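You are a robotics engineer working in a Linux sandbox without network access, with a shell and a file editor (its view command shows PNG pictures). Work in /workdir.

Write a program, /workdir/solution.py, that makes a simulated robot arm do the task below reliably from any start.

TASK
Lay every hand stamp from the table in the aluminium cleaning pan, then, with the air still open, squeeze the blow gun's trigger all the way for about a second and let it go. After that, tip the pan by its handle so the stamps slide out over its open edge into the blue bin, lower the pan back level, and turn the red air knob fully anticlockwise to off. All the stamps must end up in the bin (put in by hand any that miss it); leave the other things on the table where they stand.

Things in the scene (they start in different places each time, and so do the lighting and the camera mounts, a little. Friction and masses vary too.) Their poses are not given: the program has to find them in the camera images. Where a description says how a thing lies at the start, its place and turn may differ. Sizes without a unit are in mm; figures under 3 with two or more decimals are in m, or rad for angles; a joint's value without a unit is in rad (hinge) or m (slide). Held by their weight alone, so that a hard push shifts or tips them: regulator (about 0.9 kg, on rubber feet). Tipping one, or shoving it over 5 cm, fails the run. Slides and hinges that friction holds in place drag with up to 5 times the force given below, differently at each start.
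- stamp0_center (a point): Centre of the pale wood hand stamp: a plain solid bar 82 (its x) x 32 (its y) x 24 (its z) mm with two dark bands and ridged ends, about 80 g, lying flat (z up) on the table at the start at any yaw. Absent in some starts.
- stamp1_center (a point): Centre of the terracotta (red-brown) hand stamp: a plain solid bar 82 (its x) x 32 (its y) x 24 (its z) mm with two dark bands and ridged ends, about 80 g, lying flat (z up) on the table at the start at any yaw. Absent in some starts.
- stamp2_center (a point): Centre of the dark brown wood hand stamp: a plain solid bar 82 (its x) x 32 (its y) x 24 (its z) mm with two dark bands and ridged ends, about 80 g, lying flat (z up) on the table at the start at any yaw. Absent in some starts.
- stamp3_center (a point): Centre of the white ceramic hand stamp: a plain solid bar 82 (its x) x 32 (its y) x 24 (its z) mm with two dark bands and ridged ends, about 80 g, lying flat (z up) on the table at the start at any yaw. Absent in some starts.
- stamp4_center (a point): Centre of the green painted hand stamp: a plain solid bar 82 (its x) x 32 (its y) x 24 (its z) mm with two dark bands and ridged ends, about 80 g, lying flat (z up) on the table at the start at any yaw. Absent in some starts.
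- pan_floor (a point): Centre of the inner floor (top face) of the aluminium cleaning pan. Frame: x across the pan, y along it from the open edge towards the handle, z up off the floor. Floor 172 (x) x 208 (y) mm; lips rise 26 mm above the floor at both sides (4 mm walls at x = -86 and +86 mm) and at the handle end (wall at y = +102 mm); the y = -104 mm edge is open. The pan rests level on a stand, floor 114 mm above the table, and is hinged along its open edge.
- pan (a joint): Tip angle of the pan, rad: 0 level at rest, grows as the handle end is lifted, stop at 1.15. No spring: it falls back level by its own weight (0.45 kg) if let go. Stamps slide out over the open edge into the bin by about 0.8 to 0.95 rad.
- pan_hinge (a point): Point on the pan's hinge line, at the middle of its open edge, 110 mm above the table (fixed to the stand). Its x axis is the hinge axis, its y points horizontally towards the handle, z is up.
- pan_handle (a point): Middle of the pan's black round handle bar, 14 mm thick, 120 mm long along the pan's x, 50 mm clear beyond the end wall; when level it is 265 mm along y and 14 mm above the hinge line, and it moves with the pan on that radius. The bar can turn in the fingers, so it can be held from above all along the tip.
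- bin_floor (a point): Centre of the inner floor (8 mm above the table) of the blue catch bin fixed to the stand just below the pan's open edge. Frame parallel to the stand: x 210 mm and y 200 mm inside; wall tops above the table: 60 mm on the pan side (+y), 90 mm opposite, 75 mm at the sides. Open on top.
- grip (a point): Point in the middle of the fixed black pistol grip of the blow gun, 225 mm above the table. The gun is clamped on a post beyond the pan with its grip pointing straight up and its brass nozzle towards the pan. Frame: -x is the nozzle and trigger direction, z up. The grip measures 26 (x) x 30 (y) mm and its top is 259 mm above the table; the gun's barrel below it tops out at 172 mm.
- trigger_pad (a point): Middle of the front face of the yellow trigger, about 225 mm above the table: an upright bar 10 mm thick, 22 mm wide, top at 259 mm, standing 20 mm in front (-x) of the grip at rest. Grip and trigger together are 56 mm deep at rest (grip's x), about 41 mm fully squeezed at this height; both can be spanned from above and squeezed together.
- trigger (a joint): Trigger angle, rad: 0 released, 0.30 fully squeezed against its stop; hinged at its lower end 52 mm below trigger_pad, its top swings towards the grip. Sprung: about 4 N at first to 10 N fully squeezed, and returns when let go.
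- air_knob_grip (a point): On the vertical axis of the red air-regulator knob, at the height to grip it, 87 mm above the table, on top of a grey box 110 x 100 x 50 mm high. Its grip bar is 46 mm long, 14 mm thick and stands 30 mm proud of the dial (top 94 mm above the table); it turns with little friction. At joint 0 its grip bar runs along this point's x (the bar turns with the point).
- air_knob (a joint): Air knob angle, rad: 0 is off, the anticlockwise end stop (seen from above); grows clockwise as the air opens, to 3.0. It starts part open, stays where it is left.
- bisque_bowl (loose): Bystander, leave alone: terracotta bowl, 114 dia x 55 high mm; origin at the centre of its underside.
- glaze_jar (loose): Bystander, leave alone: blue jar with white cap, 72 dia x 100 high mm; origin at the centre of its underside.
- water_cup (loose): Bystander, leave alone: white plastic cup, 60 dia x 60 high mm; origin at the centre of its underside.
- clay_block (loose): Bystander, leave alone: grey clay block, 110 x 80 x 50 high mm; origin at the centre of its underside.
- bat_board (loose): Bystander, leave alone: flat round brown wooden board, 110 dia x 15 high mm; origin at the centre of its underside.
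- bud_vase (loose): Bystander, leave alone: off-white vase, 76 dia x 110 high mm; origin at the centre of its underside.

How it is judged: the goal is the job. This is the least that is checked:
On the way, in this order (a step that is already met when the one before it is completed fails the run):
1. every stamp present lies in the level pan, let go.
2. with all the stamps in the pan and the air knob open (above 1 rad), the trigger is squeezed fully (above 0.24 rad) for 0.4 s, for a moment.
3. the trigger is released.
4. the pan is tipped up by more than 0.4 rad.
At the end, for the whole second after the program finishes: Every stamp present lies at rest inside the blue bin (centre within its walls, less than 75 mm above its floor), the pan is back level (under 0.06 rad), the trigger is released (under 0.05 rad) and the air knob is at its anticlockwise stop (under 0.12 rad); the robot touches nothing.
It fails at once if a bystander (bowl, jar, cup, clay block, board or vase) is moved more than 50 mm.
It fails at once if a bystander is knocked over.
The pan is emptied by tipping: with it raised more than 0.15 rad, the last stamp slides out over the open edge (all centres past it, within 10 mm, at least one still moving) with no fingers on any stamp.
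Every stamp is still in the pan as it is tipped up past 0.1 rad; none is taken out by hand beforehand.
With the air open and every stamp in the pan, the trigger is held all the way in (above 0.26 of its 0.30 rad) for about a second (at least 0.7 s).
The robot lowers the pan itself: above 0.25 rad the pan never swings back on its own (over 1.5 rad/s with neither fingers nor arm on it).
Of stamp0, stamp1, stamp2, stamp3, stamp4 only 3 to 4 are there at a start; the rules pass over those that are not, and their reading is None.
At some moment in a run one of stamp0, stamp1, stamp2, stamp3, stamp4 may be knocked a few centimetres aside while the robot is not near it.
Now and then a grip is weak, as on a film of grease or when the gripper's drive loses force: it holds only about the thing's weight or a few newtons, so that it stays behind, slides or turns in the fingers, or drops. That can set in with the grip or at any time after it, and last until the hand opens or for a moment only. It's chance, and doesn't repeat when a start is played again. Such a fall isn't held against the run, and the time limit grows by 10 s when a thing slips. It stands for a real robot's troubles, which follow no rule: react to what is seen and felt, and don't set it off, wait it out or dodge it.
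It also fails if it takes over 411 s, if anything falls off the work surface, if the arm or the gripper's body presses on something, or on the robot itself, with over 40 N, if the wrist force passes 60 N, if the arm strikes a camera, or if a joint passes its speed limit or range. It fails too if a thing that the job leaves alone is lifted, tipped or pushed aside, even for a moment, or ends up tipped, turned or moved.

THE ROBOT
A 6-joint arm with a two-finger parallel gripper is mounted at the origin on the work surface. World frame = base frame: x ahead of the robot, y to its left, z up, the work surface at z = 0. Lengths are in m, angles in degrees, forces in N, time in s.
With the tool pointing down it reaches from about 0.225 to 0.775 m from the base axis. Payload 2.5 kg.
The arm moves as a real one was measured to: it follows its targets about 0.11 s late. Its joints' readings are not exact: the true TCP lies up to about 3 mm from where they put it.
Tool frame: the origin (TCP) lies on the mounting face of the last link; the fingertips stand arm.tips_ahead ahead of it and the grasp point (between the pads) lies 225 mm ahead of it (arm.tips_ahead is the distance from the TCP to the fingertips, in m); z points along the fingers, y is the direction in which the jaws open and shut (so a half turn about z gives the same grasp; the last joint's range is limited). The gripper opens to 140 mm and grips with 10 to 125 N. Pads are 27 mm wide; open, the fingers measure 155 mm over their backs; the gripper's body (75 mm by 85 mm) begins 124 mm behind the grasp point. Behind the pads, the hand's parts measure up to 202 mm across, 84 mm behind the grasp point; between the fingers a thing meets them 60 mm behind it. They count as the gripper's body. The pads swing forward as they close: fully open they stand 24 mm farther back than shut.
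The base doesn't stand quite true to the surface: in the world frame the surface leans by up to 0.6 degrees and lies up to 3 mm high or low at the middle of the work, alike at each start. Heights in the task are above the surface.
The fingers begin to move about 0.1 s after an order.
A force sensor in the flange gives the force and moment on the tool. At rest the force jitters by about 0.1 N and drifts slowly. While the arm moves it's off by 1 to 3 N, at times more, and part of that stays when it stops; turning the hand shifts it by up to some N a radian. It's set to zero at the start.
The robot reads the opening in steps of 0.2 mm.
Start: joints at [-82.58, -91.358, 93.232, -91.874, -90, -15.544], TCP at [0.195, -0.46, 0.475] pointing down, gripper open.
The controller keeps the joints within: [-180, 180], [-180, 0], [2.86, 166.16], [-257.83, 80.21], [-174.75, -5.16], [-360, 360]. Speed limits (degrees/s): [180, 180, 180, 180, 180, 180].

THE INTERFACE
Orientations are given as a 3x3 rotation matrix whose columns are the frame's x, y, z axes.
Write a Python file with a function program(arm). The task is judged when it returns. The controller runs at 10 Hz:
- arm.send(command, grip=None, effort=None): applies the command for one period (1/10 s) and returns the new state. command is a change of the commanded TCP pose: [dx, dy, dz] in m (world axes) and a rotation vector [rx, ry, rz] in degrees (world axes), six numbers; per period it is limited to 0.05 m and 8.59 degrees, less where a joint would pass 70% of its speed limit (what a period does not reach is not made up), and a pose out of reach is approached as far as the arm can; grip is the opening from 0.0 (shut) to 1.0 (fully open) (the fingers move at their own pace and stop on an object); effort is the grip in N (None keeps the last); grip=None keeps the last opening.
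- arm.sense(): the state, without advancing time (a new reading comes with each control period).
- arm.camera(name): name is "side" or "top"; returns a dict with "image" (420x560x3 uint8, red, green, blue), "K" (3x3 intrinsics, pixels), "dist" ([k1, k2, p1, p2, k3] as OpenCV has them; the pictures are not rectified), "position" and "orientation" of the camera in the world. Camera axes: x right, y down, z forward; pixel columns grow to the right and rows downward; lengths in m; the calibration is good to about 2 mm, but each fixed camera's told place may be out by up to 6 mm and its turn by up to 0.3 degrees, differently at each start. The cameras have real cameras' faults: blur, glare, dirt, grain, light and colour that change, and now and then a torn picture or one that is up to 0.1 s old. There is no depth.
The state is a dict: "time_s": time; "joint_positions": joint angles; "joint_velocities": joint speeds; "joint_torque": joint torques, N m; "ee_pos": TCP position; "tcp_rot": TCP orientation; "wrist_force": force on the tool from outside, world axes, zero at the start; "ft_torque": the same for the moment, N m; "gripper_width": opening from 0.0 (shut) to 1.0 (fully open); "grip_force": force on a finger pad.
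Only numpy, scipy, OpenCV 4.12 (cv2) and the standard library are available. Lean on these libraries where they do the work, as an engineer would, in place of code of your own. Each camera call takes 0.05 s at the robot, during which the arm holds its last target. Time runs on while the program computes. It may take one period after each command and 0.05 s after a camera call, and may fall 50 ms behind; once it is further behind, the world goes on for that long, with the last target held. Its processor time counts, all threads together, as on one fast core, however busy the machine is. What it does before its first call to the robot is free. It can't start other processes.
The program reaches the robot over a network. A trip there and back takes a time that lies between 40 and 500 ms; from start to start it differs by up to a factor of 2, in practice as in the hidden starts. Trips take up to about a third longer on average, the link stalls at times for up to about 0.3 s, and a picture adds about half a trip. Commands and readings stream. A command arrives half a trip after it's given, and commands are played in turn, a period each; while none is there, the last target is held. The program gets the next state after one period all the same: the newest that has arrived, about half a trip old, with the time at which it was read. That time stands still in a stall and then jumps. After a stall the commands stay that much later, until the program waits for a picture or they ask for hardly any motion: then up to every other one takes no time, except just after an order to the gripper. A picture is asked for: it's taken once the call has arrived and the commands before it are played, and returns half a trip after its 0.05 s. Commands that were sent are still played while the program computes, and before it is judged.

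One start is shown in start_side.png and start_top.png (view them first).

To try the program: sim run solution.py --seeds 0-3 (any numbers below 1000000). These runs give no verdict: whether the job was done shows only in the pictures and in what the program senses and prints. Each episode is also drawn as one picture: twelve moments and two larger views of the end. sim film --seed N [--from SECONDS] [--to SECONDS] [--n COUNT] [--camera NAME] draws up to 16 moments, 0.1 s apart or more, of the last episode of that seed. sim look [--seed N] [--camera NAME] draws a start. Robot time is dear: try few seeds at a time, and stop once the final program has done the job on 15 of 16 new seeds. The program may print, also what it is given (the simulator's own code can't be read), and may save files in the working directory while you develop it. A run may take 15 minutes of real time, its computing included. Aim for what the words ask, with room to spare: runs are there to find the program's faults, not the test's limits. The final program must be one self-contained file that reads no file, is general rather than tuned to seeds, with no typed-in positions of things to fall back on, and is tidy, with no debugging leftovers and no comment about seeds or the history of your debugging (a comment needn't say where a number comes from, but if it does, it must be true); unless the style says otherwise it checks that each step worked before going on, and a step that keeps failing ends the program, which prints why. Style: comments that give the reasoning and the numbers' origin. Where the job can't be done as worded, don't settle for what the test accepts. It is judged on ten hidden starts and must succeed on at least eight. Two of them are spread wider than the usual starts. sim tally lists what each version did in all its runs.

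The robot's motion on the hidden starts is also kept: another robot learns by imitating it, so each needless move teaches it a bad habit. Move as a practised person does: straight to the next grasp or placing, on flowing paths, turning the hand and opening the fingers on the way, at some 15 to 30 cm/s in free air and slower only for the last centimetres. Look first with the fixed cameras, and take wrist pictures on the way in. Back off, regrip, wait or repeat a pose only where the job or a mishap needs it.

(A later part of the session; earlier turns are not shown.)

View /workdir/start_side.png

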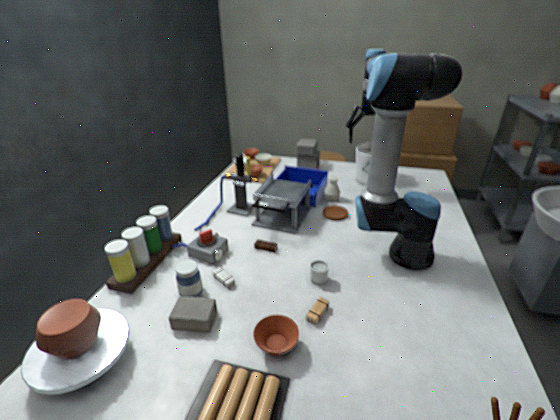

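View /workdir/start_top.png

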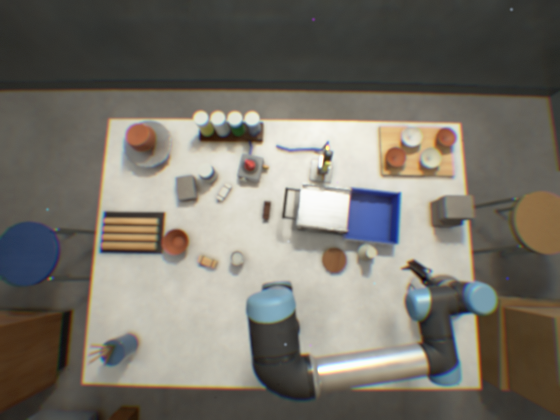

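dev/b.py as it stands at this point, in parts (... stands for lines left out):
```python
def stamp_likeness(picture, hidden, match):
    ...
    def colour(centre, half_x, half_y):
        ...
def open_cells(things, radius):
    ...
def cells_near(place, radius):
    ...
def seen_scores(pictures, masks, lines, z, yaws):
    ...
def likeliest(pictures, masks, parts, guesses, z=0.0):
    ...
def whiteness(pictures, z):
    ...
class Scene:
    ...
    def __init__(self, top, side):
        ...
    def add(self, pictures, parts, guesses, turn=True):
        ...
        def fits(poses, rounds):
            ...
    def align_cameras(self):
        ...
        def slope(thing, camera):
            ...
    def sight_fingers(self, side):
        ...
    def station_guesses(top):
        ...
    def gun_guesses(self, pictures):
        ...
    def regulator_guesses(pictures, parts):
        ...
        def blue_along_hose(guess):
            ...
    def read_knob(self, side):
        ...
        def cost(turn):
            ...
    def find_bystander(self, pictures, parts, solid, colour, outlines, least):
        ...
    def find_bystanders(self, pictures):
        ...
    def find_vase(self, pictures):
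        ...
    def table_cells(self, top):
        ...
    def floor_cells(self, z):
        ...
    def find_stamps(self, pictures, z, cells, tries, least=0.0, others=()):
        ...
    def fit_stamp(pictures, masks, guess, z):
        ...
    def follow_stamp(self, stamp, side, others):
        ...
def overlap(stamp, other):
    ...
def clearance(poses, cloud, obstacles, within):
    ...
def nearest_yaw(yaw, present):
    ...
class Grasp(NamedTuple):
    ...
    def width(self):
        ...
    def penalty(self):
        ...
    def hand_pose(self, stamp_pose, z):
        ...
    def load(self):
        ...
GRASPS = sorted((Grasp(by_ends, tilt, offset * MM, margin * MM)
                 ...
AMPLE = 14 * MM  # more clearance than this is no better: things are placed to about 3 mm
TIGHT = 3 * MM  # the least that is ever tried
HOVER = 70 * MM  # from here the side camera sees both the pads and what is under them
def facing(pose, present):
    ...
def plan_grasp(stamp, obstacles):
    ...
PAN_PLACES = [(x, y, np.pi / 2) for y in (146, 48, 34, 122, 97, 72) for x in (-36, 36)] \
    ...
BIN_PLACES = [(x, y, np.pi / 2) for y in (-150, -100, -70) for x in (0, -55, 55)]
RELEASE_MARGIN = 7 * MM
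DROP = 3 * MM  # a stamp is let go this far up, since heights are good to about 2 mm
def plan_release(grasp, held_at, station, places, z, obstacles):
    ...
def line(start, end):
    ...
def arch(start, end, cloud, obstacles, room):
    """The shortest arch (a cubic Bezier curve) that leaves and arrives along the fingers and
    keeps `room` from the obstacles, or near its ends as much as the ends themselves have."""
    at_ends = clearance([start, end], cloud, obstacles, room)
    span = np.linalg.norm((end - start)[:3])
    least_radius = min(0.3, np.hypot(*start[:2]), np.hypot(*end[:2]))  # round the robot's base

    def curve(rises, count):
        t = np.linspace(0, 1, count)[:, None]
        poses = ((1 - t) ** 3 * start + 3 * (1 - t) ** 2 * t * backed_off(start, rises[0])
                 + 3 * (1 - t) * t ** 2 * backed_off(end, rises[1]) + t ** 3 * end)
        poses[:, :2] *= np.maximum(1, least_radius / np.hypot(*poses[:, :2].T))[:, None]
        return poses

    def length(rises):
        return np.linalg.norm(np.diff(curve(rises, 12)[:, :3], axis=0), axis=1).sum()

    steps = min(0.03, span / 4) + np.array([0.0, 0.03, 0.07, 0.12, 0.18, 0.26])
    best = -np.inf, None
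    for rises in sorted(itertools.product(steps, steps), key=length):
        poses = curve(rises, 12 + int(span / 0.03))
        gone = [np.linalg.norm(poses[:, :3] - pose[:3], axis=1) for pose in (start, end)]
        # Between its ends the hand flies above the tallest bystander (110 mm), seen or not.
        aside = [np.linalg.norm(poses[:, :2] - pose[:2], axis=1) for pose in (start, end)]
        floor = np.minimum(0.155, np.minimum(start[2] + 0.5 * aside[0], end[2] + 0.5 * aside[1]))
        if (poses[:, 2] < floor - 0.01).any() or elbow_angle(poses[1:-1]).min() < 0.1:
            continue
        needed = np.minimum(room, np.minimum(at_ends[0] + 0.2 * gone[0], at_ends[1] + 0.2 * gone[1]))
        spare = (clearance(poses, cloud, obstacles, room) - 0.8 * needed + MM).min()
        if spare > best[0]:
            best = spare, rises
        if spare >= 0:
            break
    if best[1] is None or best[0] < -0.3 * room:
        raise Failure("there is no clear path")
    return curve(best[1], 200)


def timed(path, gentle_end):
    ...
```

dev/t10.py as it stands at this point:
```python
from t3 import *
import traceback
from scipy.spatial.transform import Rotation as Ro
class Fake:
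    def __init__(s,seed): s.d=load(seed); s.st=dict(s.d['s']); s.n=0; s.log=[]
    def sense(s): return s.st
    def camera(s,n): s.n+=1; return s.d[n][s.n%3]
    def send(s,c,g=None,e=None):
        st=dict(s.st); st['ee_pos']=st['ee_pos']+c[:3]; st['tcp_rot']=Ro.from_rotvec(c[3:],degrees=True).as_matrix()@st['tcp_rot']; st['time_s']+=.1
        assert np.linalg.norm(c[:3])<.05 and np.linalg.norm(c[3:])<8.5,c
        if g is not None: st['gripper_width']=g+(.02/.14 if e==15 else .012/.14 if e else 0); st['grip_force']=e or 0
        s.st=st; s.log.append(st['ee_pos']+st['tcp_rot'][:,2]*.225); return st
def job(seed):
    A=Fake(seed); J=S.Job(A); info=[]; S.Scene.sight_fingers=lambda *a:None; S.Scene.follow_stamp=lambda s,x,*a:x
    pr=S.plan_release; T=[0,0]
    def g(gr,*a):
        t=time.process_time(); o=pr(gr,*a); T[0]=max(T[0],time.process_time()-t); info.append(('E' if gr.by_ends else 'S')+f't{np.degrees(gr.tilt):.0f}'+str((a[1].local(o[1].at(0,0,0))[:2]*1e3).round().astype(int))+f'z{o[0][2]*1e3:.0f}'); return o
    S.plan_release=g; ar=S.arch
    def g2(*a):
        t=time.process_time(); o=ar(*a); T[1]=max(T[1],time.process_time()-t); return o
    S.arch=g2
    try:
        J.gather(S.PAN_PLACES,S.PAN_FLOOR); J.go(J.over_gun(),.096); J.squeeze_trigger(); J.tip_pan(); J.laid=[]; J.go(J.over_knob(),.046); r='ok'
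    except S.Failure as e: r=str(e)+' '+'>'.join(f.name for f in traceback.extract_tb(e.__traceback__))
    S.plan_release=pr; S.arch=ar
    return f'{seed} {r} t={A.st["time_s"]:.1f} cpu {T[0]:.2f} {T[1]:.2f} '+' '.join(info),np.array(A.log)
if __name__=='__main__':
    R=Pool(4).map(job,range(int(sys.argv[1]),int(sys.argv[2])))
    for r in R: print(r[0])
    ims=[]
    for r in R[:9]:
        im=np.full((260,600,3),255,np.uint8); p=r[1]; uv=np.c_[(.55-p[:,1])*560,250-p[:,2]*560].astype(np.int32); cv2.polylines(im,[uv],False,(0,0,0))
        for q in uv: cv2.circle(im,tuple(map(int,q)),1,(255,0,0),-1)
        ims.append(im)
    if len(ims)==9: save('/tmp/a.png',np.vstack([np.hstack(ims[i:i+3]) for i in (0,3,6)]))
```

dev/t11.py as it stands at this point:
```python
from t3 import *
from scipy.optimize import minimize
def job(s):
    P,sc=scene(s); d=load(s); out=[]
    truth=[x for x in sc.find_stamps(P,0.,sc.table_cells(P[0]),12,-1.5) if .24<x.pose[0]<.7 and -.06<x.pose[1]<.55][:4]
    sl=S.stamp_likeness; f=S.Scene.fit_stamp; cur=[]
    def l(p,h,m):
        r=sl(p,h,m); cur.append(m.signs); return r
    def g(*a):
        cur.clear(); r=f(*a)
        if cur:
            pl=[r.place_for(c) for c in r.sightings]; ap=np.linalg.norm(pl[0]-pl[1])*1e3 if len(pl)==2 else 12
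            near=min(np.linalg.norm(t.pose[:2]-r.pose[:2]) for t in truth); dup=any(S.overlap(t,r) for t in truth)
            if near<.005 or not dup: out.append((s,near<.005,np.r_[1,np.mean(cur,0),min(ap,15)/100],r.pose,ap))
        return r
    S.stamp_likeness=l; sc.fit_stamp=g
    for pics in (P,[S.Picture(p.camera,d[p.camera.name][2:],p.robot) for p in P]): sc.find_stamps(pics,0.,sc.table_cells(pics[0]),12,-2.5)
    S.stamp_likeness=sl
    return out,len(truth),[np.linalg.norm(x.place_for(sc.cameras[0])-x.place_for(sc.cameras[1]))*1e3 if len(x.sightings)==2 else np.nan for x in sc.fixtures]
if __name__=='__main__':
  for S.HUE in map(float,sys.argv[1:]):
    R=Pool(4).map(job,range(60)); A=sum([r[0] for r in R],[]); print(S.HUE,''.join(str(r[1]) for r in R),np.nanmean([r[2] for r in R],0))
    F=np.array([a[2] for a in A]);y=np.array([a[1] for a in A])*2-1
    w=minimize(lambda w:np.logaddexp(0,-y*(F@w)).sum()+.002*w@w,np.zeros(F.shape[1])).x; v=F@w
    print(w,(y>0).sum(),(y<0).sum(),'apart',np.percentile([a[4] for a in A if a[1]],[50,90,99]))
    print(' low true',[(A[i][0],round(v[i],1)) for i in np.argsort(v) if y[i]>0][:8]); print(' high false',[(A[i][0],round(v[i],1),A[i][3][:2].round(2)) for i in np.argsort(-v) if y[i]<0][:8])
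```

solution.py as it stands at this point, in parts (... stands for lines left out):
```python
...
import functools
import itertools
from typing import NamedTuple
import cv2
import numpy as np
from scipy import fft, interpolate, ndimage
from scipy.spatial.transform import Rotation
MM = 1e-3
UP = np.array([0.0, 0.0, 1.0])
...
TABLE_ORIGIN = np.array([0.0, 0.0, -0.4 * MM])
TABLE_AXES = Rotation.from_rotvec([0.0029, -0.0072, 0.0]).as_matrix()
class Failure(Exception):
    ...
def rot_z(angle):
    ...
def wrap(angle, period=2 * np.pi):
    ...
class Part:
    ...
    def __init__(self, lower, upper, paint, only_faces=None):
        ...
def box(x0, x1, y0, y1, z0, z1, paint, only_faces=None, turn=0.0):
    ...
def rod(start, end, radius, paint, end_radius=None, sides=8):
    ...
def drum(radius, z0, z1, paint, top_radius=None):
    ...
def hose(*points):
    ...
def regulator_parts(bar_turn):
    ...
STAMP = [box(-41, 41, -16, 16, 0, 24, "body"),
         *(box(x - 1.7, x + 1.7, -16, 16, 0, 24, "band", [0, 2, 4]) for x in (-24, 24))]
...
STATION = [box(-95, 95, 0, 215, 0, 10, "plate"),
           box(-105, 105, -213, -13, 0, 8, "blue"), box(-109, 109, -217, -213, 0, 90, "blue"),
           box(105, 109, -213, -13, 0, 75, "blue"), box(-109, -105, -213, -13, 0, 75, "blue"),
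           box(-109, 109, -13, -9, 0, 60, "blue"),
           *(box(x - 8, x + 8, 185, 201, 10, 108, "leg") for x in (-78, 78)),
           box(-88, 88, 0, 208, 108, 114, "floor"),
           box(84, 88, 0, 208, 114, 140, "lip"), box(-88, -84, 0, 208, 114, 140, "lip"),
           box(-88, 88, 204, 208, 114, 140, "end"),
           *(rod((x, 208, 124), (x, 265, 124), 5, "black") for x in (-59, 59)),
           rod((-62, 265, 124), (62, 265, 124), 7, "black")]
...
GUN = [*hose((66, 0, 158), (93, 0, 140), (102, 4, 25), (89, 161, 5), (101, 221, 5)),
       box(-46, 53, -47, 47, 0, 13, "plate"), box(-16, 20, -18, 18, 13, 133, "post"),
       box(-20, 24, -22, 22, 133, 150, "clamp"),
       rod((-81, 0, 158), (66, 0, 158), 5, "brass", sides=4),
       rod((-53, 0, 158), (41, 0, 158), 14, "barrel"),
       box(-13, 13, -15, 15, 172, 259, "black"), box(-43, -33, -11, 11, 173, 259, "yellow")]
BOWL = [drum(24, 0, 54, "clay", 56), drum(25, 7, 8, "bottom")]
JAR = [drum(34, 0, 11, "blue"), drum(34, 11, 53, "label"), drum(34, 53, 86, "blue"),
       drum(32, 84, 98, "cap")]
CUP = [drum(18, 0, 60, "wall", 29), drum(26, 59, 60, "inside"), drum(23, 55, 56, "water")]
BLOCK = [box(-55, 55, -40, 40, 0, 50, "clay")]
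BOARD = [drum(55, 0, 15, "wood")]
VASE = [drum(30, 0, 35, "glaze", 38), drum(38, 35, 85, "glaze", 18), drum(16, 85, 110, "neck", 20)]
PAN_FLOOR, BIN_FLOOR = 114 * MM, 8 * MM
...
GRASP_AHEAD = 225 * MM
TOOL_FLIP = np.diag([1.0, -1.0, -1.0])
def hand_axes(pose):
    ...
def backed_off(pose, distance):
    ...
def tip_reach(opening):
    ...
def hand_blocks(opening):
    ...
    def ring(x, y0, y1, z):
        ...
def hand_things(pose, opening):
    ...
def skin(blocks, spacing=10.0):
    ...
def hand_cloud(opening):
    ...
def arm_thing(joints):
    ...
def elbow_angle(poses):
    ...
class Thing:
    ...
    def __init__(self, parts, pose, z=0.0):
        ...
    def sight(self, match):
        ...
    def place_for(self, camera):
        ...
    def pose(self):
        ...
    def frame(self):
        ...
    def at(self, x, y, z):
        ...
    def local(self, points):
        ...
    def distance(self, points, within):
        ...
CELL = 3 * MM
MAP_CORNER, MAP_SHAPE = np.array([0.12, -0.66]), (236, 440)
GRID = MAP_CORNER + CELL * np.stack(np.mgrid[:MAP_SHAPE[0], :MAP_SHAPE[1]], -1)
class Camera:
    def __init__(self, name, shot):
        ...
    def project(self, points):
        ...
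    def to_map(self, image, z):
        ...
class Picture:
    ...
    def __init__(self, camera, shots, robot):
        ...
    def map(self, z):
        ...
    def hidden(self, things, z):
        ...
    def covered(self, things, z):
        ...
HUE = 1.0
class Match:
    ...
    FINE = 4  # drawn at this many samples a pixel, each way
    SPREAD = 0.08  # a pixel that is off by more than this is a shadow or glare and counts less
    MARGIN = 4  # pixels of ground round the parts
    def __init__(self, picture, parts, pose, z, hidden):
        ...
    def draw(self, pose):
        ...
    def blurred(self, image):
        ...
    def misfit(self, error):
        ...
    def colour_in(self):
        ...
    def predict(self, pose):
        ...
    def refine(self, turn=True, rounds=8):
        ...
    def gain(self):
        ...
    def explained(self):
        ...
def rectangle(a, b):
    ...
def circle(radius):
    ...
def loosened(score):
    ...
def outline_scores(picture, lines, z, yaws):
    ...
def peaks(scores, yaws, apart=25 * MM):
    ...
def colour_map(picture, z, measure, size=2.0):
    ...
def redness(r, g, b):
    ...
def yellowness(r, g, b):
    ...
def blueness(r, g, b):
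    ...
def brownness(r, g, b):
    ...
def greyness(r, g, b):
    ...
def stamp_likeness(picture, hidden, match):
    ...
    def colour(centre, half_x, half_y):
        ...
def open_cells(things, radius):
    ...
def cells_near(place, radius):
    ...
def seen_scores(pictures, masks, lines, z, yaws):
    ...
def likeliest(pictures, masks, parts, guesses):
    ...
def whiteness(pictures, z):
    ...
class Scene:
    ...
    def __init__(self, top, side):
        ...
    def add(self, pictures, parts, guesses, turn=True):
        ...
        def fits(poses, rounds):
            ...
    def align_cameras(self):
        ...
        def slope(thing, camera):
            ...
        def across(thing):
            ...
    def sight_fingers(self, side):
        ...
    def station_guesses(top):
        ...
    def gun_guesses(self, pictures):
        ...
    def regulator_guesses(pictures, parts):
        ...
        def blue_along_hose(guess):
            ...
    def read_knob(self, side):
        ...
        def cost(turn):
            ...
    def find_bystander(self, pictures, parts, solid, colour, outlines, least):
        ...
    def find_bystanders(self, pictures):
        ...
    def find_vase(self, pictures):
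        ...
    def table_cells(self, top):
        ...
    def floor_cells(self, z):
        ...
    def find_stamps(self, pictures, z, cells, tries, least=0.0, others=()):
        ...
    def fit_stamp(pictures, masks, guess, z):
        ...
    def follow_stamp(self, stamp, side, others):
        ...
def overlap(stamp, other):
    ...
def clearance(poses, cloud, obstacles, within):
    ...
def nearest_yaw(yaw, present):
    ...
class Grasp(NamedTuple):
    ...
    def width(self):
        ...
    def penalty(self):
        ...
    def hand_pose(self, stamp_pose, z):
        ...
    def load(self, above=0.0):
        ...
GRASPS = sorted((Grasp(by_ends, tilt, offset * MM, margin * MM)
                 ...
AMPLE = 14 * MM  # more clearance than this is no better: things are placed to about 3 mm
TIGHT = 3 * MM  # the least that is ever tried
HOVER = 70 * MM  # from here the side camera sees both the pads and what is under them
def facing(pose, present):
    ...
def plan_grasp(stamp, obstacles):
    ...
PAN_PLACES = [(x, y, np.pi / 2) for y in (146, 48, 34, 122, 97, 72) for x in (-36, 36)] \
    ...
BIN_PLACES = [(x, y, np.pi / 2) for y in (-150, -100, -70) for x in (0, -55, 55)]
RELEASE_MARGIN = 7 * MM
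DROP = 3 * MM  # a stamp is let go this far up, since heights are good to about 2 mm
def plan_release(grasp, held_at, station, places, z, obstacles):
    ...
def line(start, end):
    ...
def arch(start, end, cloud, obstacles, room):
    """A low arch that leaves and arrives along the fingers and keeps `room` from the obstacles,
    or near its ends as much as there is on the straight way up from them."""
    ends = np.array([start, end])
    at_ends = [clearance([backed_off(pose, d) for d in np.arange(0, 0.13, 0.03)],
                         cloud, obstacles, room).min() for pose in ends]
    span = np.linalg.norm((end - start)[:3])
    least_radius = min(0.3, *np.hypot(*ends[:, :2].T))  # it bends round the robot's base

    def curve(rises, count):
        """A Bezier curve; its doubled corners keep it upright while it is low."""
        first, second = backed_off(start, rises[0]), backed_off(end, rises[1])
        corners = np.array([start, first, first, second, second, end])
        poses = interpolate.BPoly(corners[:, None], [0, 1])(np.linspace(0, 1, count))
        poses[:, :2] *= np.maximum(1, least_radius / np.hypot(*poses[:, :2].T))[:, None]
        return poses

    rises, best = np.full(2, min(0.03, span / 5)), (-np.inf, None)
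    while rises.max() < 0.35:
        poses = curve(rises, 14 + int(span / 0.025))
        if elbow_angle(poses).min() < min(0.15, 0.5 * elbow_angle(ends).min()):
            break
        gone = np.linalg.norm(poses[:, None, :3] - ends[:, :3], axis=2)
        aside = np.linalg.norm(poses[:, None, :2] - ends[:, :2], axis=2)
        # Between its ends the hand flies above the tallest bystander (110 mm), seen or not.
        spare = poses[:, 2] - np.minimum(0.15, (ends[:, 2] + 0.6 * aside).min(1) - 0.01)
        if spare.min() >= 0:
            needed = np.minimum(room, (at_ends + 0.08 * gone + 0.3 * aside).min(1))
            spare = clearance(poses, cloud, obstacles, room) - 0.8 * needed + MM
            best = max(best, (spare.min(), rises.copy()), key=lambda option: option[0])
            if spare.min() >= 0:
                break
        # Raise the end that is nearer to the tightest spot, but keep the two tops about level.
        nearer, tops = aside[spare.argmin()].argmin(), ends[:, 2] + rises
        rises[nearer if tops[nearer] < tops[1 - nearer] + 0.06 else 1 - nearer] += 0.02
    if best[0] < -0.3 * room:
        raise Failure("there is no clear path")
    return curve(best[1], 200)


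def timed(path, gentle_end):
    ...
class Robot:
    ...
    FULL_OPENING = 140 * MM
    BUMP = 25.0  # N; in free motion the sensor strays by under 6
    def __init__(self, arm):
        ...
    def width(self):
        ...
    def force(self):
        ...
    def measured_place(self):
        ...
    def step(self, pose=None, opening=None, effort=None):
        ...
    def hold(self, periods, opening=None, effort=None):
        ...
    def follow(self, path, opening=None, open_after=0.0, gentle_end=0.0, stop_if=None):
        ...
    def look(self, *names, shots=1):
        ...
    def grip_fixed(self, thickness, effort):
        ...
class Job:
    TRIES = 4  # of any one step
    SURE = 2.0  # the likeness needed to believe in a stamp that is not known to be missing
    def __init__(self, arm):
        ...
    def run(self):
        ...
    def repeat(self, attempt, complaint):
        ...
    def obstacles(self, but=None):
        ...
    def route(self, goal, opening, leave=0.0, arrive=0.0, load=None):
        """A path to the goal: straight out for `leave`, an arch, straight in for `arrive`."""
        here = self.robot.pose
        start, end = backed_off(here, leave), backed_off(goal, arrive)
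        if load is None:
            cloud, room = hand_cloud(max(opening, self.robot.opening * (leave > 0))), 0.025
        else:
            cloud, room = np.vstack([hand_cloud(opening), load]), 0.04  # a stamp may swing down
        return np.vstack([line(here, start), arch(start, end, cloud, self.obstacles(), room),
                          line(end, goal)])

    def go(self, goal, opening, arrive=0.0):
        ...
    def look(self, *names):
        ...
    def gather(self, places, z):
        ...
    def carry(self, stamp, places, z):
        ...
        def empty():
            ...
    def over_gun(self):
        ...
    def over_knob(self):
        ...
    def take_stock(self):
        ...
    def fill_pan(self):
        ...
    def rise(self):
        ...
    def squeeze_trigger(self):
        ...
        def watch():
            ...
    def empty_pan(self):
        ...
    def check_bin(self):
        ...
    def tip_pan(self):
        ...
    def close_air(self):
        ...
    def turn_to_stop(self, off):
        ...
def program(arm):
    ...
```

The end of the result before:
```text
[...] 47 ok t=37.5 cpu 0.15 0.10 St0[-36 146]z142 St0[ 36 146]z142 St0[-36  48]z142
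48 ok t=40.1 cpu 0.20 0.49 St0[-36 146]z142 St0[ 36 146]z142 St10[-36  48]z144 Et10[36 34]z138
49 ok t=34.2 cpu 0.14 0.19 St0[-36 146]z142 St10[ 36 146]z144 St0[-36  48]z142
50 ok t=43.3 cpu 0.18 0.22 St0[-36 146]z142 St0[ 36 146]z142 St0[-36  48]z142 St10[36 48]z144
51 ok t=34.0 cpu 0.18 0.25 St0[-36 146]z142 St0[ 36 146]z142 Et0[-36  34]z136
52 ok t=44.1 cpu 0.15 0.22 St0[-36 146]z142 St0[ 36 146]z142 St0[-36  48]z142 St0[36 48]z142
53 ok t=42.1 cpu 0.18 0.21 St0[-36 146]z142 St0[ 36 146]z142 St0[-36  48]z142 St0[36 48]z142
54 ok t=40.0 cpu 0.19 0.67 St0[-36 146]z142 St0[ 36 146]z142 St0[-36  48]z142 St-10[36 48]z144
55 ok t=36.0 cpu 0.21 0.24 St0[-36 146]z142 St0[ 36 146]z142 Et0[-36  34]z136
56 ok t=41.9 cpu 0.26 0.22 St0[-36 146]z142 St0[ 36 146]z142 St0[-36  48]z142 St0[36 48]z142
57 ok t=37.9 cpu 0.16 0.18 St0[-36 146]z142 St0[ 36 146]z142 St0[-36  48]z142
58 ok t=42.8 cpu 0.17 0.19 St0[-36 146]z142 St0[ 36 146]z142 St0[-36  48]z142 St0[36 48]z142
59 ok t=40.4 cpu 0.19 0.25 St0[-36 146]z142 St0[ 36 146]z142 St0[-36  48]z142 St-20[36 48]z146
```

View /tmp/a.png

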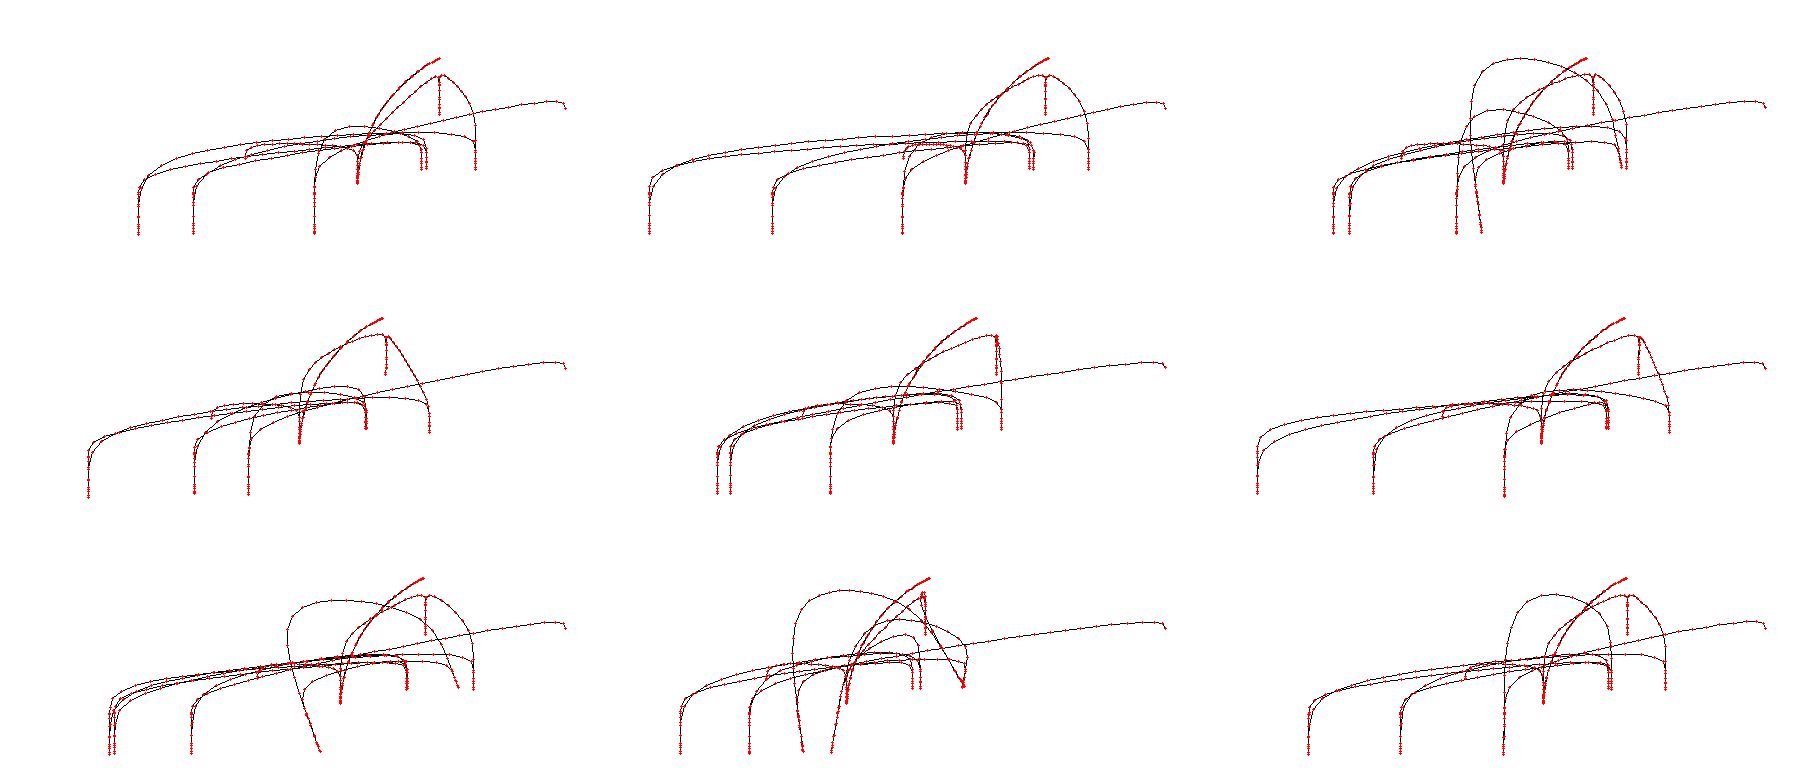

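```bash
cd /workdir; python3 - <<'E'
s=open('solution.py').read()
s=s.replace('''    or near its ends as much as there is on the straight way up from them."""
    ends = np.array([start, end])
    at_ends = [clearance([backed_off(pose, d) for d in np.arange(0, 0.13, 0.03)],
                         cloud, obstacles, room).min() for pose in ends]
''','''    or near its ends as much as the ends themselves have."""
    ends = np.array([start, end])
    at_ends = clearance(ends, cloud, obstacles, room)
''')
s=s.replace('''        here = self.robot.pose
        start, end = backed_off(here, leave), backed_off(goal, arrive)
        if load is None:
            cloud, room = hand_cloud(max(opening, self.robot.opening * (leave > 0))), 0.025
        else:
            cloud, room = np.vstack([hand_cloud(opening), load]), 0.04  # a stamp may swing down
        return np.vstack([line(here, start), arch(start, end, cloud, self.obstacles(), room),
                          line(end, goal)])
''','''        here, obstacles = self.robot.pose, self.obstacles()
        if load is None:
            cloud, room = hand_cloud(max(opening, self.robot.opening * (leave > 0))), 0.025
        else:
            cloud, room = np.vstack([hand_cloud(opening), load]), 0.04  # a stamp may swing down
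            # From beside the pan or its handle, go straight up until the stamp is level with it.
            lifts = np.arange(leave, 0.14, 0.02)
            gaps = clearance([backed_off(here, d) for d in lifts], load, obstacles, 0.045)
            leave = max([leave, *lifts[(gaps < 0.04) & (gaps < gaps.min() + 3 * MM)]])
        start, end = backed_off(here, leave), backed_off(goal, arrive)
        return np.vstack([line(here, start), arch(start, end, cloud, obstacles, room),
                          line(end, goal)])
''')
open('solution.py','w').write(s)
E
cd dev; sed -i 's/return f.{seed} {r} t=/return f'"'"'{seed} {r} zmax {max(p[2] for p in A.log[10:N]):.2f} t=/; s/J.gather(S.PAN_PLACES,S.PAN_FLOOR);/N=99; J.gather(S.PAN_PLACES,S.PAN_FLOOR); N=len(A.log);/' t10.py; python3 t10.py 0 60 | cut -c1-48 | paste - - 
```

View /tmp/a.png

```text
0 ok zmax 0.24 t=34.5 cpu 0.15 0.15 St0[-36 146]	1 ok zmax 0.23 t=36.3 cpu 0.20 0.24 St0[-36 146]
2 ok zmax 0.24 t=39.8 cpu 0.20 0.18 St0[-36 146]	3 ok zmax 0.23 t=34.0 cpu 0.22 0.28 St0[-36 146]
4 ok zmax 0.24 t=33.9 cpu 0.17 0.17 St0[-36 146]	5 ok zmax 0.24 t=35.4 cpu 0.20 0.16 St0[-36 146]
6 ok zmax 0.24 t=42.5 cpu 0.19 0.13 St0[-36 146]	7 ok zmax 0.27 t=40.0 cpu 0.15 0.42 St0[-36 146]
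8 ok zmax 0.24 t=34.3 cpu 0.16 0.16 St0[-36 146]	9 ok zmax 0.23 t=33.3 cpu 0.19 0.17 St0[-36 146]
10 ok zmax 0.24 t=35.9 cpu 0.18 0.21 St0[-36 146	11 ok zmax 0.23 t=35.2 cpu 0.17 0.21 St0[-36 146
12 ok zmax 0.23 t=33.9 cpu 0.16 0.17 St0[-36 146	13 ok zmax 0.24 t=40.6 cpu 0.19 0.17 St0[-36 146
14 ok zmax 0.23 t=45.9 cpu 0.17 0.11 St0[-36 146	15 ok zmax 0.23 t=34.5 cpu 0.19 0.19 St0[-36 146
16 ok zmax 0.23 t=33.9 cpu 0.19 0.20 St0[-36 146	17 ok zmax 0.25 t=41.8 cpu 0.18 0.23 St0[-36 146
18 ok zmax 0.24 t=34.6 cpu 0.20 0.17 St0[-36 146	19 ok zmax 0.23 t=33.7 cpu 0.17 0.23 St0[-36 146
20 ok zmax 0.25 t=39.9 cpu 0.20 0.31 St0[-36 146	21 ok zmax 0.23 t=42.5 cpu 0.20 0.19 St0[-36 146
22 ok zmax 0.23 t=36.0 cpu 0.15 0.14 St0[-36 146	23 ok zmax 0.23 t=36.3 cpu 0.21 0.18 St0[-36 146
24 ok zmax 0.24 t=34.7 cpu 0.17 0.17 St0[-36 146	25 ok zmax 0.24 t=39.8 cpu 0.17 0.22 St0[-36 146
26 ok zmax 0.23 t=34.8 cpu 0.18 0.17 St0[-36 146	27 ok zmax 0.23 t=33.7 cpu 0.22 0.18 St0[-36 146
28 ok zmax 0.23 t=42.5 cpu 0.15 0.17 St0[-36 146	29 ok zmax 0.25 t=34.5 cpu 0.23 0.23 St0[-36 146
30 ok zmax 0.23 t=40.5 cpu 0.17 0.18 St0[-36 146	31 ok zmax 0.23 t=37.4 cpu 0.19 0.14 St0[-36 146
32 ok zmax 0.24 t=42.7 cpu 0.17 0.16 St0[-36 146	33 ok zmax 0.24 t=40.9 cpu 0.19 0.19 St0[-36 146
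34 ok zmax 0.25 t=41.0 cpu 0.18 0.37 St0[-36 146	35 ok zmax 0.24 t=42.2 cpu 0.23 0.19 St0[-36 146
36 ok zmax 0.25 t=42.1 cpu 0.22 0.20 St0[-36 146	37 ok zmax 0.23 t=43.6 cpu 0.18 0.18 St0[-36 146
38 ok zmax 0.23 t=42.0 cpu 0.20 0.25 St0[-36 146	39 ok zmax 0.27 t=42.6 cpu 0.22 0.27 St0[-36 146
40 ok zmax 0.25 t=33.0 cpu 0.14 0.25 St0[-36 146	41 ok zmax 0.23 t=33.1 cpu 0.19 0.26 St0[-36 146
42 ok zmax 0.24 t=42.3 cpu 0.22 0.24 St0[-36 146	43 ok zmax 0.23 t=42.6 cpu 0.18 0.21 St0[-36 146
44 ok zmax 0.23 t=42.8 cpu 0.17 0.17 St0[-36 146	45 ok zmax 0.23 t=33.6 cpu 0.17 0.19 St0[-36 146
46 ok zmax 0.25 t=33.6 cpu 0.16 0.23 St0[-36 146	47 ok zmax 0.24 t=37.6 cpu 0.17 0.11 St0[-36 146
48 ok zmax 0.24 t=40.0 cpu 0.26 0.26 St0[-36 146	49 ok zmax 0.23 t=34.2 cpu 0.18 0.18 St0[-36 146
50 ok zmax 0.23 t=43.6 cpu 0.21 0.14 St0[-36 146	51 ok zmax 0.24 t=34.2 cpu 0.22 0.20 St0[-36 146
52 ok zmax 0.22 t=44.4 cpu 0.20 0.14 St0[-36 146	53 ok zmax 0.23 t=42.2 cpu 0.20 0.18 St0[-36 146
54 ok zmax 0.33 t=39.9 cpu 0.20 0.63 St0[-36 146	55 ok zmax 0.23 t=36.4 cpu 0.22 0.16 St0[-36 146
56 ok zmax 0.25 t=42.0 cpu 0.20 0.21 St0[-36 146	57 ok zmax 0.23 t=37.9 cpu 0.16 0.10 St0[-36 146
58 ok zmax 0.23 t=42.8 cpu 0.21 0.16 St0[-36 146	59 ok zmax 0.23 t=40.4 cpu 0.16 0.21 St0[-36 146
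```

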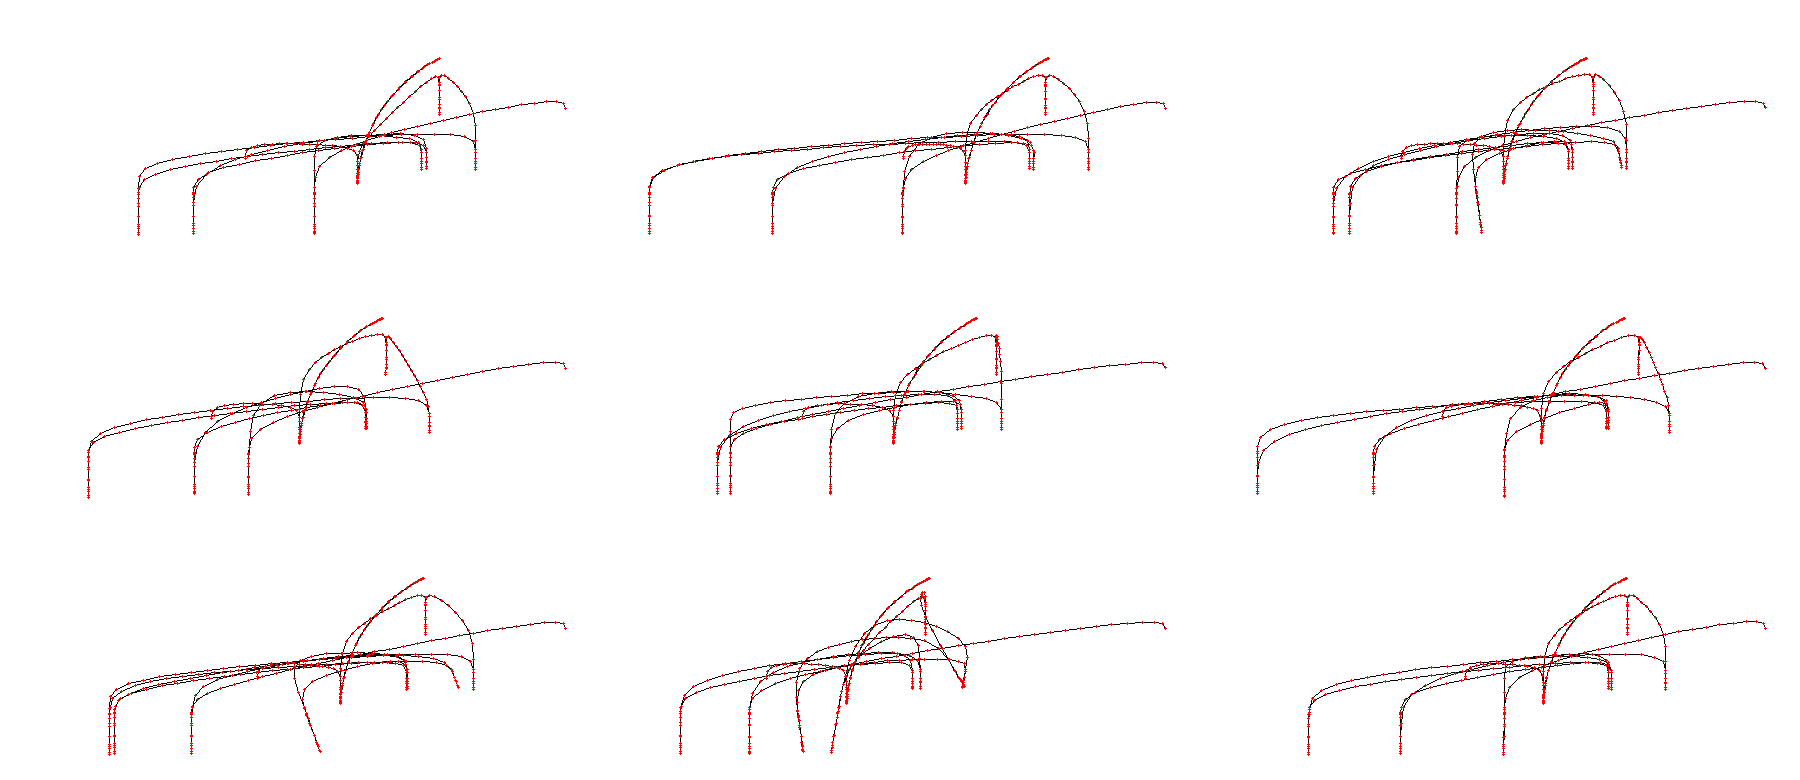

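```bash
cd /workdir/dev; sed -i 's/np.nanmean(\[r\[2\] for r in R\],0)/[(i,len(r[2])) for i,r in enumerate(R) if len(r[2])!=8]/' t11.py; python3 t11.py 1.0; python3 t3.py 0 60 | cut -c1-190
```

```text
1.0 334333443333244334344433343343434444444433444333434344434344 []
[ -5.205  13.481   7.066  16.426  54.493 -17.939  18.    -25.867] 421 1001 apart [2.726 5.741 8.347]
 low true [(19, np.float64(-0.7)), (19, np.float64(-0.5)), (6, np.float64(0.2)), (3, np.float64(0.3)), (6, np.float64(0.3)), (3, np.float64(0.7)), (16, np.float64(2.0)), (42, np.float64(2.1))]
 high false [(36, np.float64(0.2), array([0.31, 0.01])), (36, np.float64(0.2), array([0.31, 0.01])), (35, np.float64(-0.6), array([0.56, 0.03])), (35, np.float64(-0.7), array([0.56, 0.03])), (7, np.float64(-1.2), array([ 0.24, -0.53])), (32, np.float64(-1.3), array([0.41, 0.62])), (7, np.float64(-1.3), array([ 0.24, -0.53])), (30, np.float64(-1.8), array([0.37, 0.27]))]
0 7.0/1.5/0.1s dis [1 3 3 6 9 4 8 3] dyaw [ 0  0 -2] [0.64, 0.56, 0.61, 0.79, 0.39] L [7.7 7.5 6.7] 14 14 14
1 6.6/1.5/0.1s dis [2 2 1 1 8 4 6 2] dyaw [ 0  0 -2] [0.7, 0.46, 0.64, 0.87, 0.44] L [10.1  9.3  6. ] 14 14 14
2 6.5/1.7/0.2s dis [2 2 1 2 8 3 1 6] dyaw [ 0  0 -3] [0.74, 0.42, 0.67, 0.84, 0.31] L [9.7 8.3 6.3 4.9] 14 14 14 13(t10o0m16)
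3 7.3/1.7/0.5s dis [1 5 3 7 3 7 6 6] dyaw [-1  1 -2] [0.71, 0.54, 0.6, 0.74, 0.41] L [8.3 8.  0. ] 13(t0o10m16) 12(Et0o0m16) 14
4 7.2/1.5/0.2s dis [ 1  2  3  7  4  5 -1  7] dyaw [ 1  1 -2] [0.71, 0.54, 0.53, 0.72, 0.34] L [6.6 6.3 4.5] 12(t0o20m16) 14 14
5 6.6/1.9/0.3s dis [ 3  2  1  6  7 15  5  4] dyaw [ 1 -1 -1] [0.71, 0.45, 0.4, 0.83, 0.45] L [8.5 7.4 5. ] 14 14 12(Et0o0m16)
6 6.9/1.5/0.5s dis [ 2  3  1  5  8  4 -1  7] dyaw [ 0 -1 -3] [0.68, 0.55, 0.5, 0.86, 0.4] L [ 8.6  6.5  4.8 -0.6] 14 12(t20o0m16) 12(t0o-20m16) 14
7 7.6/1.5/0.8s dis [ 0  1  1  4  4  3 -1  2] dyaw [ 0  1 -3] [0.73, 0.41, 0.61, 0.63, 0.28] L [ 8.4  6.1  2.9  1.5 -1.5] 11(t30o0m16) 12(t-10o10m16) 13(t0o-10m16) 14
8 6.8/1.4/0.1s dis [1 1 1 3 3 3 7 3] dyaw [ 1  0 -1] [0.73, 0.42, 0.47, 0.9, 0.26] L [11.1 10.9  9.4] 14 14 14
9 6.4/2.4/0.4s dis [4 1 2 6 5 4 2 4] dyaw [ 1  0 -1] [0.7, 0.47, 0.62, 0.85, 0.19] L [9.4 7.7 6.6] 12(t10o10m16) 12(t20o0m16) 14
10 7.0/1.5/0.4s dis [ 3  2  2  6  5  3 -1  6] dyaw [ 0  0 -3] [0.74, 0.68, 0.57, 0.73, 0.22] L [9.  5.3 3.1] 12(t-10o-10m16) 14 12(Et0o0m16)
11 7.6/1.4/0.1s dis [ 3  3  3  2  7  4 11  3] dyaw [ 0 -1 -1] [0.68, 0.5, 0.57, 0.49, 0.3] L [ 9.1  9.   8.4 -2.1] 14 13(t0o10m16) 14
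12 7.2/1.9/0.1s dis [ 1  1  2  9  4  4 -1  5] dyaw [1 0 0] [0.66, 0.77, 0.4, 0.81, 0.52] L [ 7.5  6.7 -2.2] 13(t0o10m16) 14 14
13 6.6/1.5/0.4s dis [0 2 2 2 6 1 7 5] dyaw [ 0 -1 -1] [0.57, 0.56, 0.67, 0.88, 0.59] L [9.5 8.3 8.3 4.7] 13(t0o10m16) 14 14 12(t20o0m16)
14 6.3/1.5/0.1s dis [ 2  0  1  5  5  1 -1  2] dyaw [ 0  0 -1] [0.69, 0.56, 0.59, 0.67, 0.57] L [9.4 8.  7.6 3.1] 14 14 14 14
15 7.4/1.8/0.8s dis [2 2 2 3 4 5 5 1] dyaw [ 0  0 -1] [0.74, 0.63, 0.55, 0.87, 0.55] L [ 9.5  7.   3.7 -2.2] 13(t0o10m16) 11(Et-10o0m16) 14
16 6.9/1.4/0.5s dis [1 1 1 4 3 5 6 2] dyaw [ 0  0 -1] [0.72, 0.59, 0.51, 0.86, 0.5] L [8.8 3.2 2.8] 14 11(Et-10o0m16) 14
17 7.8/1.6/0.2s dis [2 3 1 3 7 1 4 3] dyaw [ 0  0 -3] [0.74, 0.5, 0.67, 0.81, 0.51] L [10.5  8.8  8.4  2.3] 14 13(t10o0m16) 14 14
18 7.3/1.4/1.0s dis [2 2 2 4 7 1 6 6] dyaw [ 0  0 -3] [0.7, 0.43, 0.47, 0.85, 0.23] L [10.2  9.9  4.8] 14 14 7(t10o0m8)
19 7.2/1.7/2.3s dis [0 1 1 3 4 1 6 1] dyaw [ 0  0 -2] [0.72, 0.71, 0.45, 0.7, 0.58] L [ 9.7  6.   5.9 -0.7] 14 8(t0o0m16) 9(Et-30o0m16) 12(Et0o0m16)
20 7.1/1.4/0.2s dis [ 1  1  1  4  4  3 -1  5] dyaw [ 1  0 -1] [0.74, 0.52, 0.6, 0.82, 0.27] L [8.2 8.2 7.9 1.7] 14 14 12(t0o-20m16) 14
21 7.4/1.5/0.1s dis [1 1 1 2 9 4 6 6] dyaw [ 1  0 -1] [0.72, 0.47, 0.59, 0.73, 0.37] L [9.2 6.9 5.  3.3] 14 14 14 14
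22 7.5/1.5/0.1s dis [1 2 2 3 8 2 9 3] dyaw [ 1  1 -3] [0.72, 0.68, 0.69, 0.79, 0.29] L [8.5 8.3 7.8] 14 14 14
23 7.1/1.5/0.1s dis [ 3  2  4  9  6  8 11  3] dyaw [1 1 0] [0.73, 0.73, 0.58, 0.76, 0.57] L [8.3 7.4 4.7] 14 12(t0o-20m16) 14
24 7.7/1.7/0.4s dis [1 5 1 2 8 2 2 5] dyaw [ 0  0 -2] [0.79, 0.6, 0.65, 0.88, 0.41] L [9.  8.7 7.4] 12(Et0o0m16) 12(Et0o0m16) 14
25 7.1/1.6/0.7s dis [ 4  3  1  8  3  4 -1  2] dyaw [0 1 4] [0.69, 0.55, 0.5, 0.65, 0.46] L [ 9.2  6.6  6.1  5.2 -2.1] 14 14 14 10(t0o-20m12)
26 6.5/1.3/0.1s dis [ 2  2  2  6  6  5 -1  5] dyaw [ 1  0 -2] [0.72, 0.55, 0.59, 0.87, 0.42] L [10.4  8.3  8.2] 14 14 14
27 7.2/1.6/0.1s dis [ 1  2  2  6  4  3 -1  5] dyaw [ 0  0 -1] [0.71, 0.36, 0.58, 0.76, 0.6] L [6.9 5.6 3.6] 14 14 14
28 6.7/1.5/0.3s dis [ 1  4  4  8  3  5 -1  5] dyaw [ 0  0 -1] [0.66, 0.34, 0.51, 0.61, 0.58] L [ 8.1  7.8  7.   4.7 -0.7] 14 12(Et0o0m16) 14 14
29 8.1/1.7/0.1s dis [ 2  1  2  4 11  4  3  7] dyaw [ 0  0 -3] [0.72, 0.43, 0.64, 0.83, 0.24] L [8.8 8.  5.9] 14 14 14
30 6.9/1.6/0.4s dis [1 2 1 5 2 1 6 1] dyaw [0 1 0] [0.76, 0.61, 0.57, 0.75, 0.65] L [8.6 8.4 8.1 3.8] 12(t0o0m12) 14 13(t0o0m16) 12(t0o-20m16)
31 7.2/1.2/0.1s dis [ 1  3  3  5  5  1 10  2] dyaw [ 1  0 -2] [0.73, 0.57, 0.46, 0.89, 0.44] L [10.4  7.6  6.3] 14 14 14
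32 7.1/2.3/0.1s dis [1 3 1 2 7 1 3 1] dyaw [ 1  0 -2] [0.69, 0.44, 0.61, 0.88, 0.59] L [ 9.3  8.5  8.1  4.8 -1.5] 14 14 14 14
33 6.6/1.4/0.3s dis [5 1 2 1 8 1 5 1] dyaw [ 0  0 -2] [0.77, 0.66, 0.63, 0.77, 0.31] L [10.5 10.2  5.6  4.9 -1.7] 12(Et0o0m16) 13(t10o0m16) 14 14
34 6.6/1.5/0.1s dis [ 2  0  2 10  1  4  2  6] dyaw [ 0 -2  1] [0.72, 0.69, 0.52, 0.58, 0.62] L [7.4 4.  3.6 2. ] 14 13(t0o0m16) 14 14
35 7.0/1.2/0.1s dis [0 1 2 1 8 3 6 1] dyaw [ 0  0 -2] [0.71, 0.59, 0.6, 0.87, 0.46] L [10.5  7.1  6.   5.7 -0.8 -2.4] 14 14 14 13(t0o10m16)
36 7.3/1.2/0.1s dis [ 3  1  2  6  3  6 -1  1] dyaw [ 1  1 -1] [0.73, 0.43, 0.56, 0.67, 0.58] L [7.3 6.9 6.6 2.2 0.3] 14 14 14 14
37 5.9/1.3/0.1s dis [1 3 1 6 3 2 3 7] dyaw [ 1  0 -2] [0.73, 0.54, 0.53, 0.79, 0.33] L [8.5 8.1 7.1 4.8] 14 14 14 14
38 7.3/1.5/0.4s dis [2 1 2 9 3 1 4 1] dyaw [ 1  1 -1] [0.71, 0.48, 0.58, 0.78, 0.61] L [7.7 5.2 3.7 2.1] 14 14 12(Et0o0m16) 14
39 7.6/1.5/0.5s dis [ 5  1  2  6  1  1 -1  4] dyaw [ 0  0 -1] [0.68, 0.59, 0.52, 0.4, 0.53] L [7.9 7.1 6.6 5.7] 14 12(Et0o0m16) 14 14
40 7.0/1.5/0.1s dis [ 3  2  1  5  6  3 -1  8] dyaw [ 0 -1 -1] [0.75, 0.56, 0.67, 0.84, 0.56] L [8.3 8.  5.3] 14 14 14
41 6.8/1.5/0.8s dis [ 1  2  2  6  3  4 -1  3] dyaw [1 1 1] [0.68, 0.6, 0.53, 0.49, 0.54] L [8.5 7.3 5.6] 14 14 11(t40o0m16)
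42 6.7/1.7/0.5s dis [2 1 1 9 1 3 7 2] dyaw [ 1  1 -1] [0.63, 0.59, 0.53, 0.7, 0.38] L [ 5.9  4.1  3.9  1.9 -1.6] 12(t10o10m16) 12(Et0o0m16) 14 14
43 6.8/1.4/0.1s dis [ 4  3  1  5 11  8  0  6] dyaw [ 0  0 -3] [0.76, 0.44, 0.59, 0.83, 0.61] L [10.2  9.7  8.   2.7] 14 14 14 14
44 6.2/1.4/0.3s dis [1 4 3 5 6 3 5 6] dyaw [ 0 -1 -3] [0.67, 0.51, 0.66, 0.82, 0.37] L [7.5 7.1 5.3 2.6] 12(Et0o0m16) 14 13(t0o10m16) 14
45 6.5/1.3/0.1s dis [0 2 2 7 5 3 3 6] dyaw [ 1  0 -2] [0.71, 0.54, 0.58, 0.84, 0.33] L [9.9 6.6 3. ] 14 14 14
46 6.8/1.3/0.1s dis [3 2 0 5 5 1 6 6] dyaw [ 0  0 -3] [0.69, 0.51, 0.56, 0.87, 0.39] L [9.4 8.7 6.7] 14 14 14
47 7.1/1.5/0.1s dis [ 2  3  2  3 10  4  1  8] dyaw [ 0  0 -3] [0.71, 0.58, 0.58, 0.75, 0.31] L [6.1 5.9 3.1] 14 14 14
48 7.1/1.4/1.0s dis [1 2 3 6 2 5 3 1] dyaw [ 1  1 -2] [0.73, 0.57, 0.67, 0.83, 0.43] L [9.4 9.3 5.9 5.8] 10(Et20o0m16) 14 14 13(t10o0m16)
49 7.3/1.6/0.1s dis [ 2  2  1  2 11  3  3  6] dyaw [ 1 -2 -3] [0.69, 0.42, 0.6, 0.72, 0.34] L [9.6 9.  1.8] 13(t10o0m16) 14 14
50 6.7/1.8/0.2s dis [ 0  1  0  6  3  6 12  2] dyaw [ 1  0 -1] [0.69, 0.57, 0.51, 0.76, 0.47] L [9.7 9.5 7.5 2.4] 14 13(t10o0m16) 14 12(t-10o-10m16)
51 6.7/1.4/0.3s dis [2 2 2 6 7 4 7 4] dyaw [ 1  0 -2] [0.75, 0.44, 0.61, 0.85, 0.46] L [8.8 6.9 4.6] 14 13(t0o0m16) 12(Et0o0m16)
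52 6.9/1.5/0.1s dis [2 3 2 8 5 4 5 2] dyaw [ 0  0 -1] [0.68, 0.63, 0.57, 0.83, 0.55] L [7.7 7.  6.9 3.8] 14 14(t0o0m16) 14 14
53 6.7/1.2/0.1s dis [1 1 1 7 3 5 5 0] dyaw [0 0 4] [0.71, 0.69, 0.53, 0.81, 0.62] L [7.9 6.6 6.4 4.9] 14 14 14 14
54 6.6/1.4/0.3s dis [3 1 1 5 5 8 9 7] dyaw [ 0  0 -3] [0.72, 0.55, 0.58, 0.86, 0.16] L [9.1 7.9 6.6 2.8] 13(t0o10m16) 14 14 12(t-10o-10m16)
55 6.5/1.6/0.2s dis [1 2 1 5 7 2 4 2] dyaw [ 0  0 -2] [0.72, 0.54, 0.66, 0.82, 0.34] L [9.3 7.  1.2] 14 14 12(Et0o0m16)
56 6.7/1.6/0.1s dis [4 3 1 4 6 2 5 5] dyaw [ 1  0 -2] [0.68, 0.4, 0.53, 0.83, 0.17] L [10.7  8.3  5.8  2.3] 14 14 14 14
57 6.8/1.4/0.1s dis [ 1  2  1  6  6  3 -1  6] dyaw [ 1  0 -1] [0.75, 0.53, 0.63, 0.83, 0.33] L [8.6 6.2 5.2] 14 14 14
58 7.2/1.4/0.2s dis [4 2 2 2 9 3 4 2] dyaw [ 0  0 -2] [0.72, 0.62, 0.6, 0.82, 0.35] L [10.   9.7  7.6  4.2] 14 14 14 12(t0o-20m16)
59 6.9/1.6/0.3s dis [1 3 2 2 8 3 5 7] dyaw [ 1  0 -3] [0.71, 0.48, 0.65, 0.75, 0.26] L [6.6 6.1 5.3 1.3] 14 14 14 12(t-20o0m16)
[-0.31  0.07 -0.22  0.03  0.03 -0.15  0.28 -0.12 -0.12 -0.26 -0.08  0.05 -0.24  0.26 -0.26  0.28  0.18  0.09  0.2   0.01 -0.12  0.17 -0.29 -0.07 -0.03  0.31 -0.06 -0.18  0.28  0.13  0.16  0.
 -0.02  0.18 -0.26  0.15 -0.24  0.31  0.33  0.31 -0.02  0.28  0.03  0.24 -0.25  0.12 -0.01  0.24  0.03 -0.14  0.17  0.11  0.1   0.03 -0.12  0.17] [1.8 1.9 1.7 0.8 0.7 1.7 1.2 1.2 1.3 1.2 0.8
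 0.6 1.5 1.2 1.4 1.2 1.8]
```

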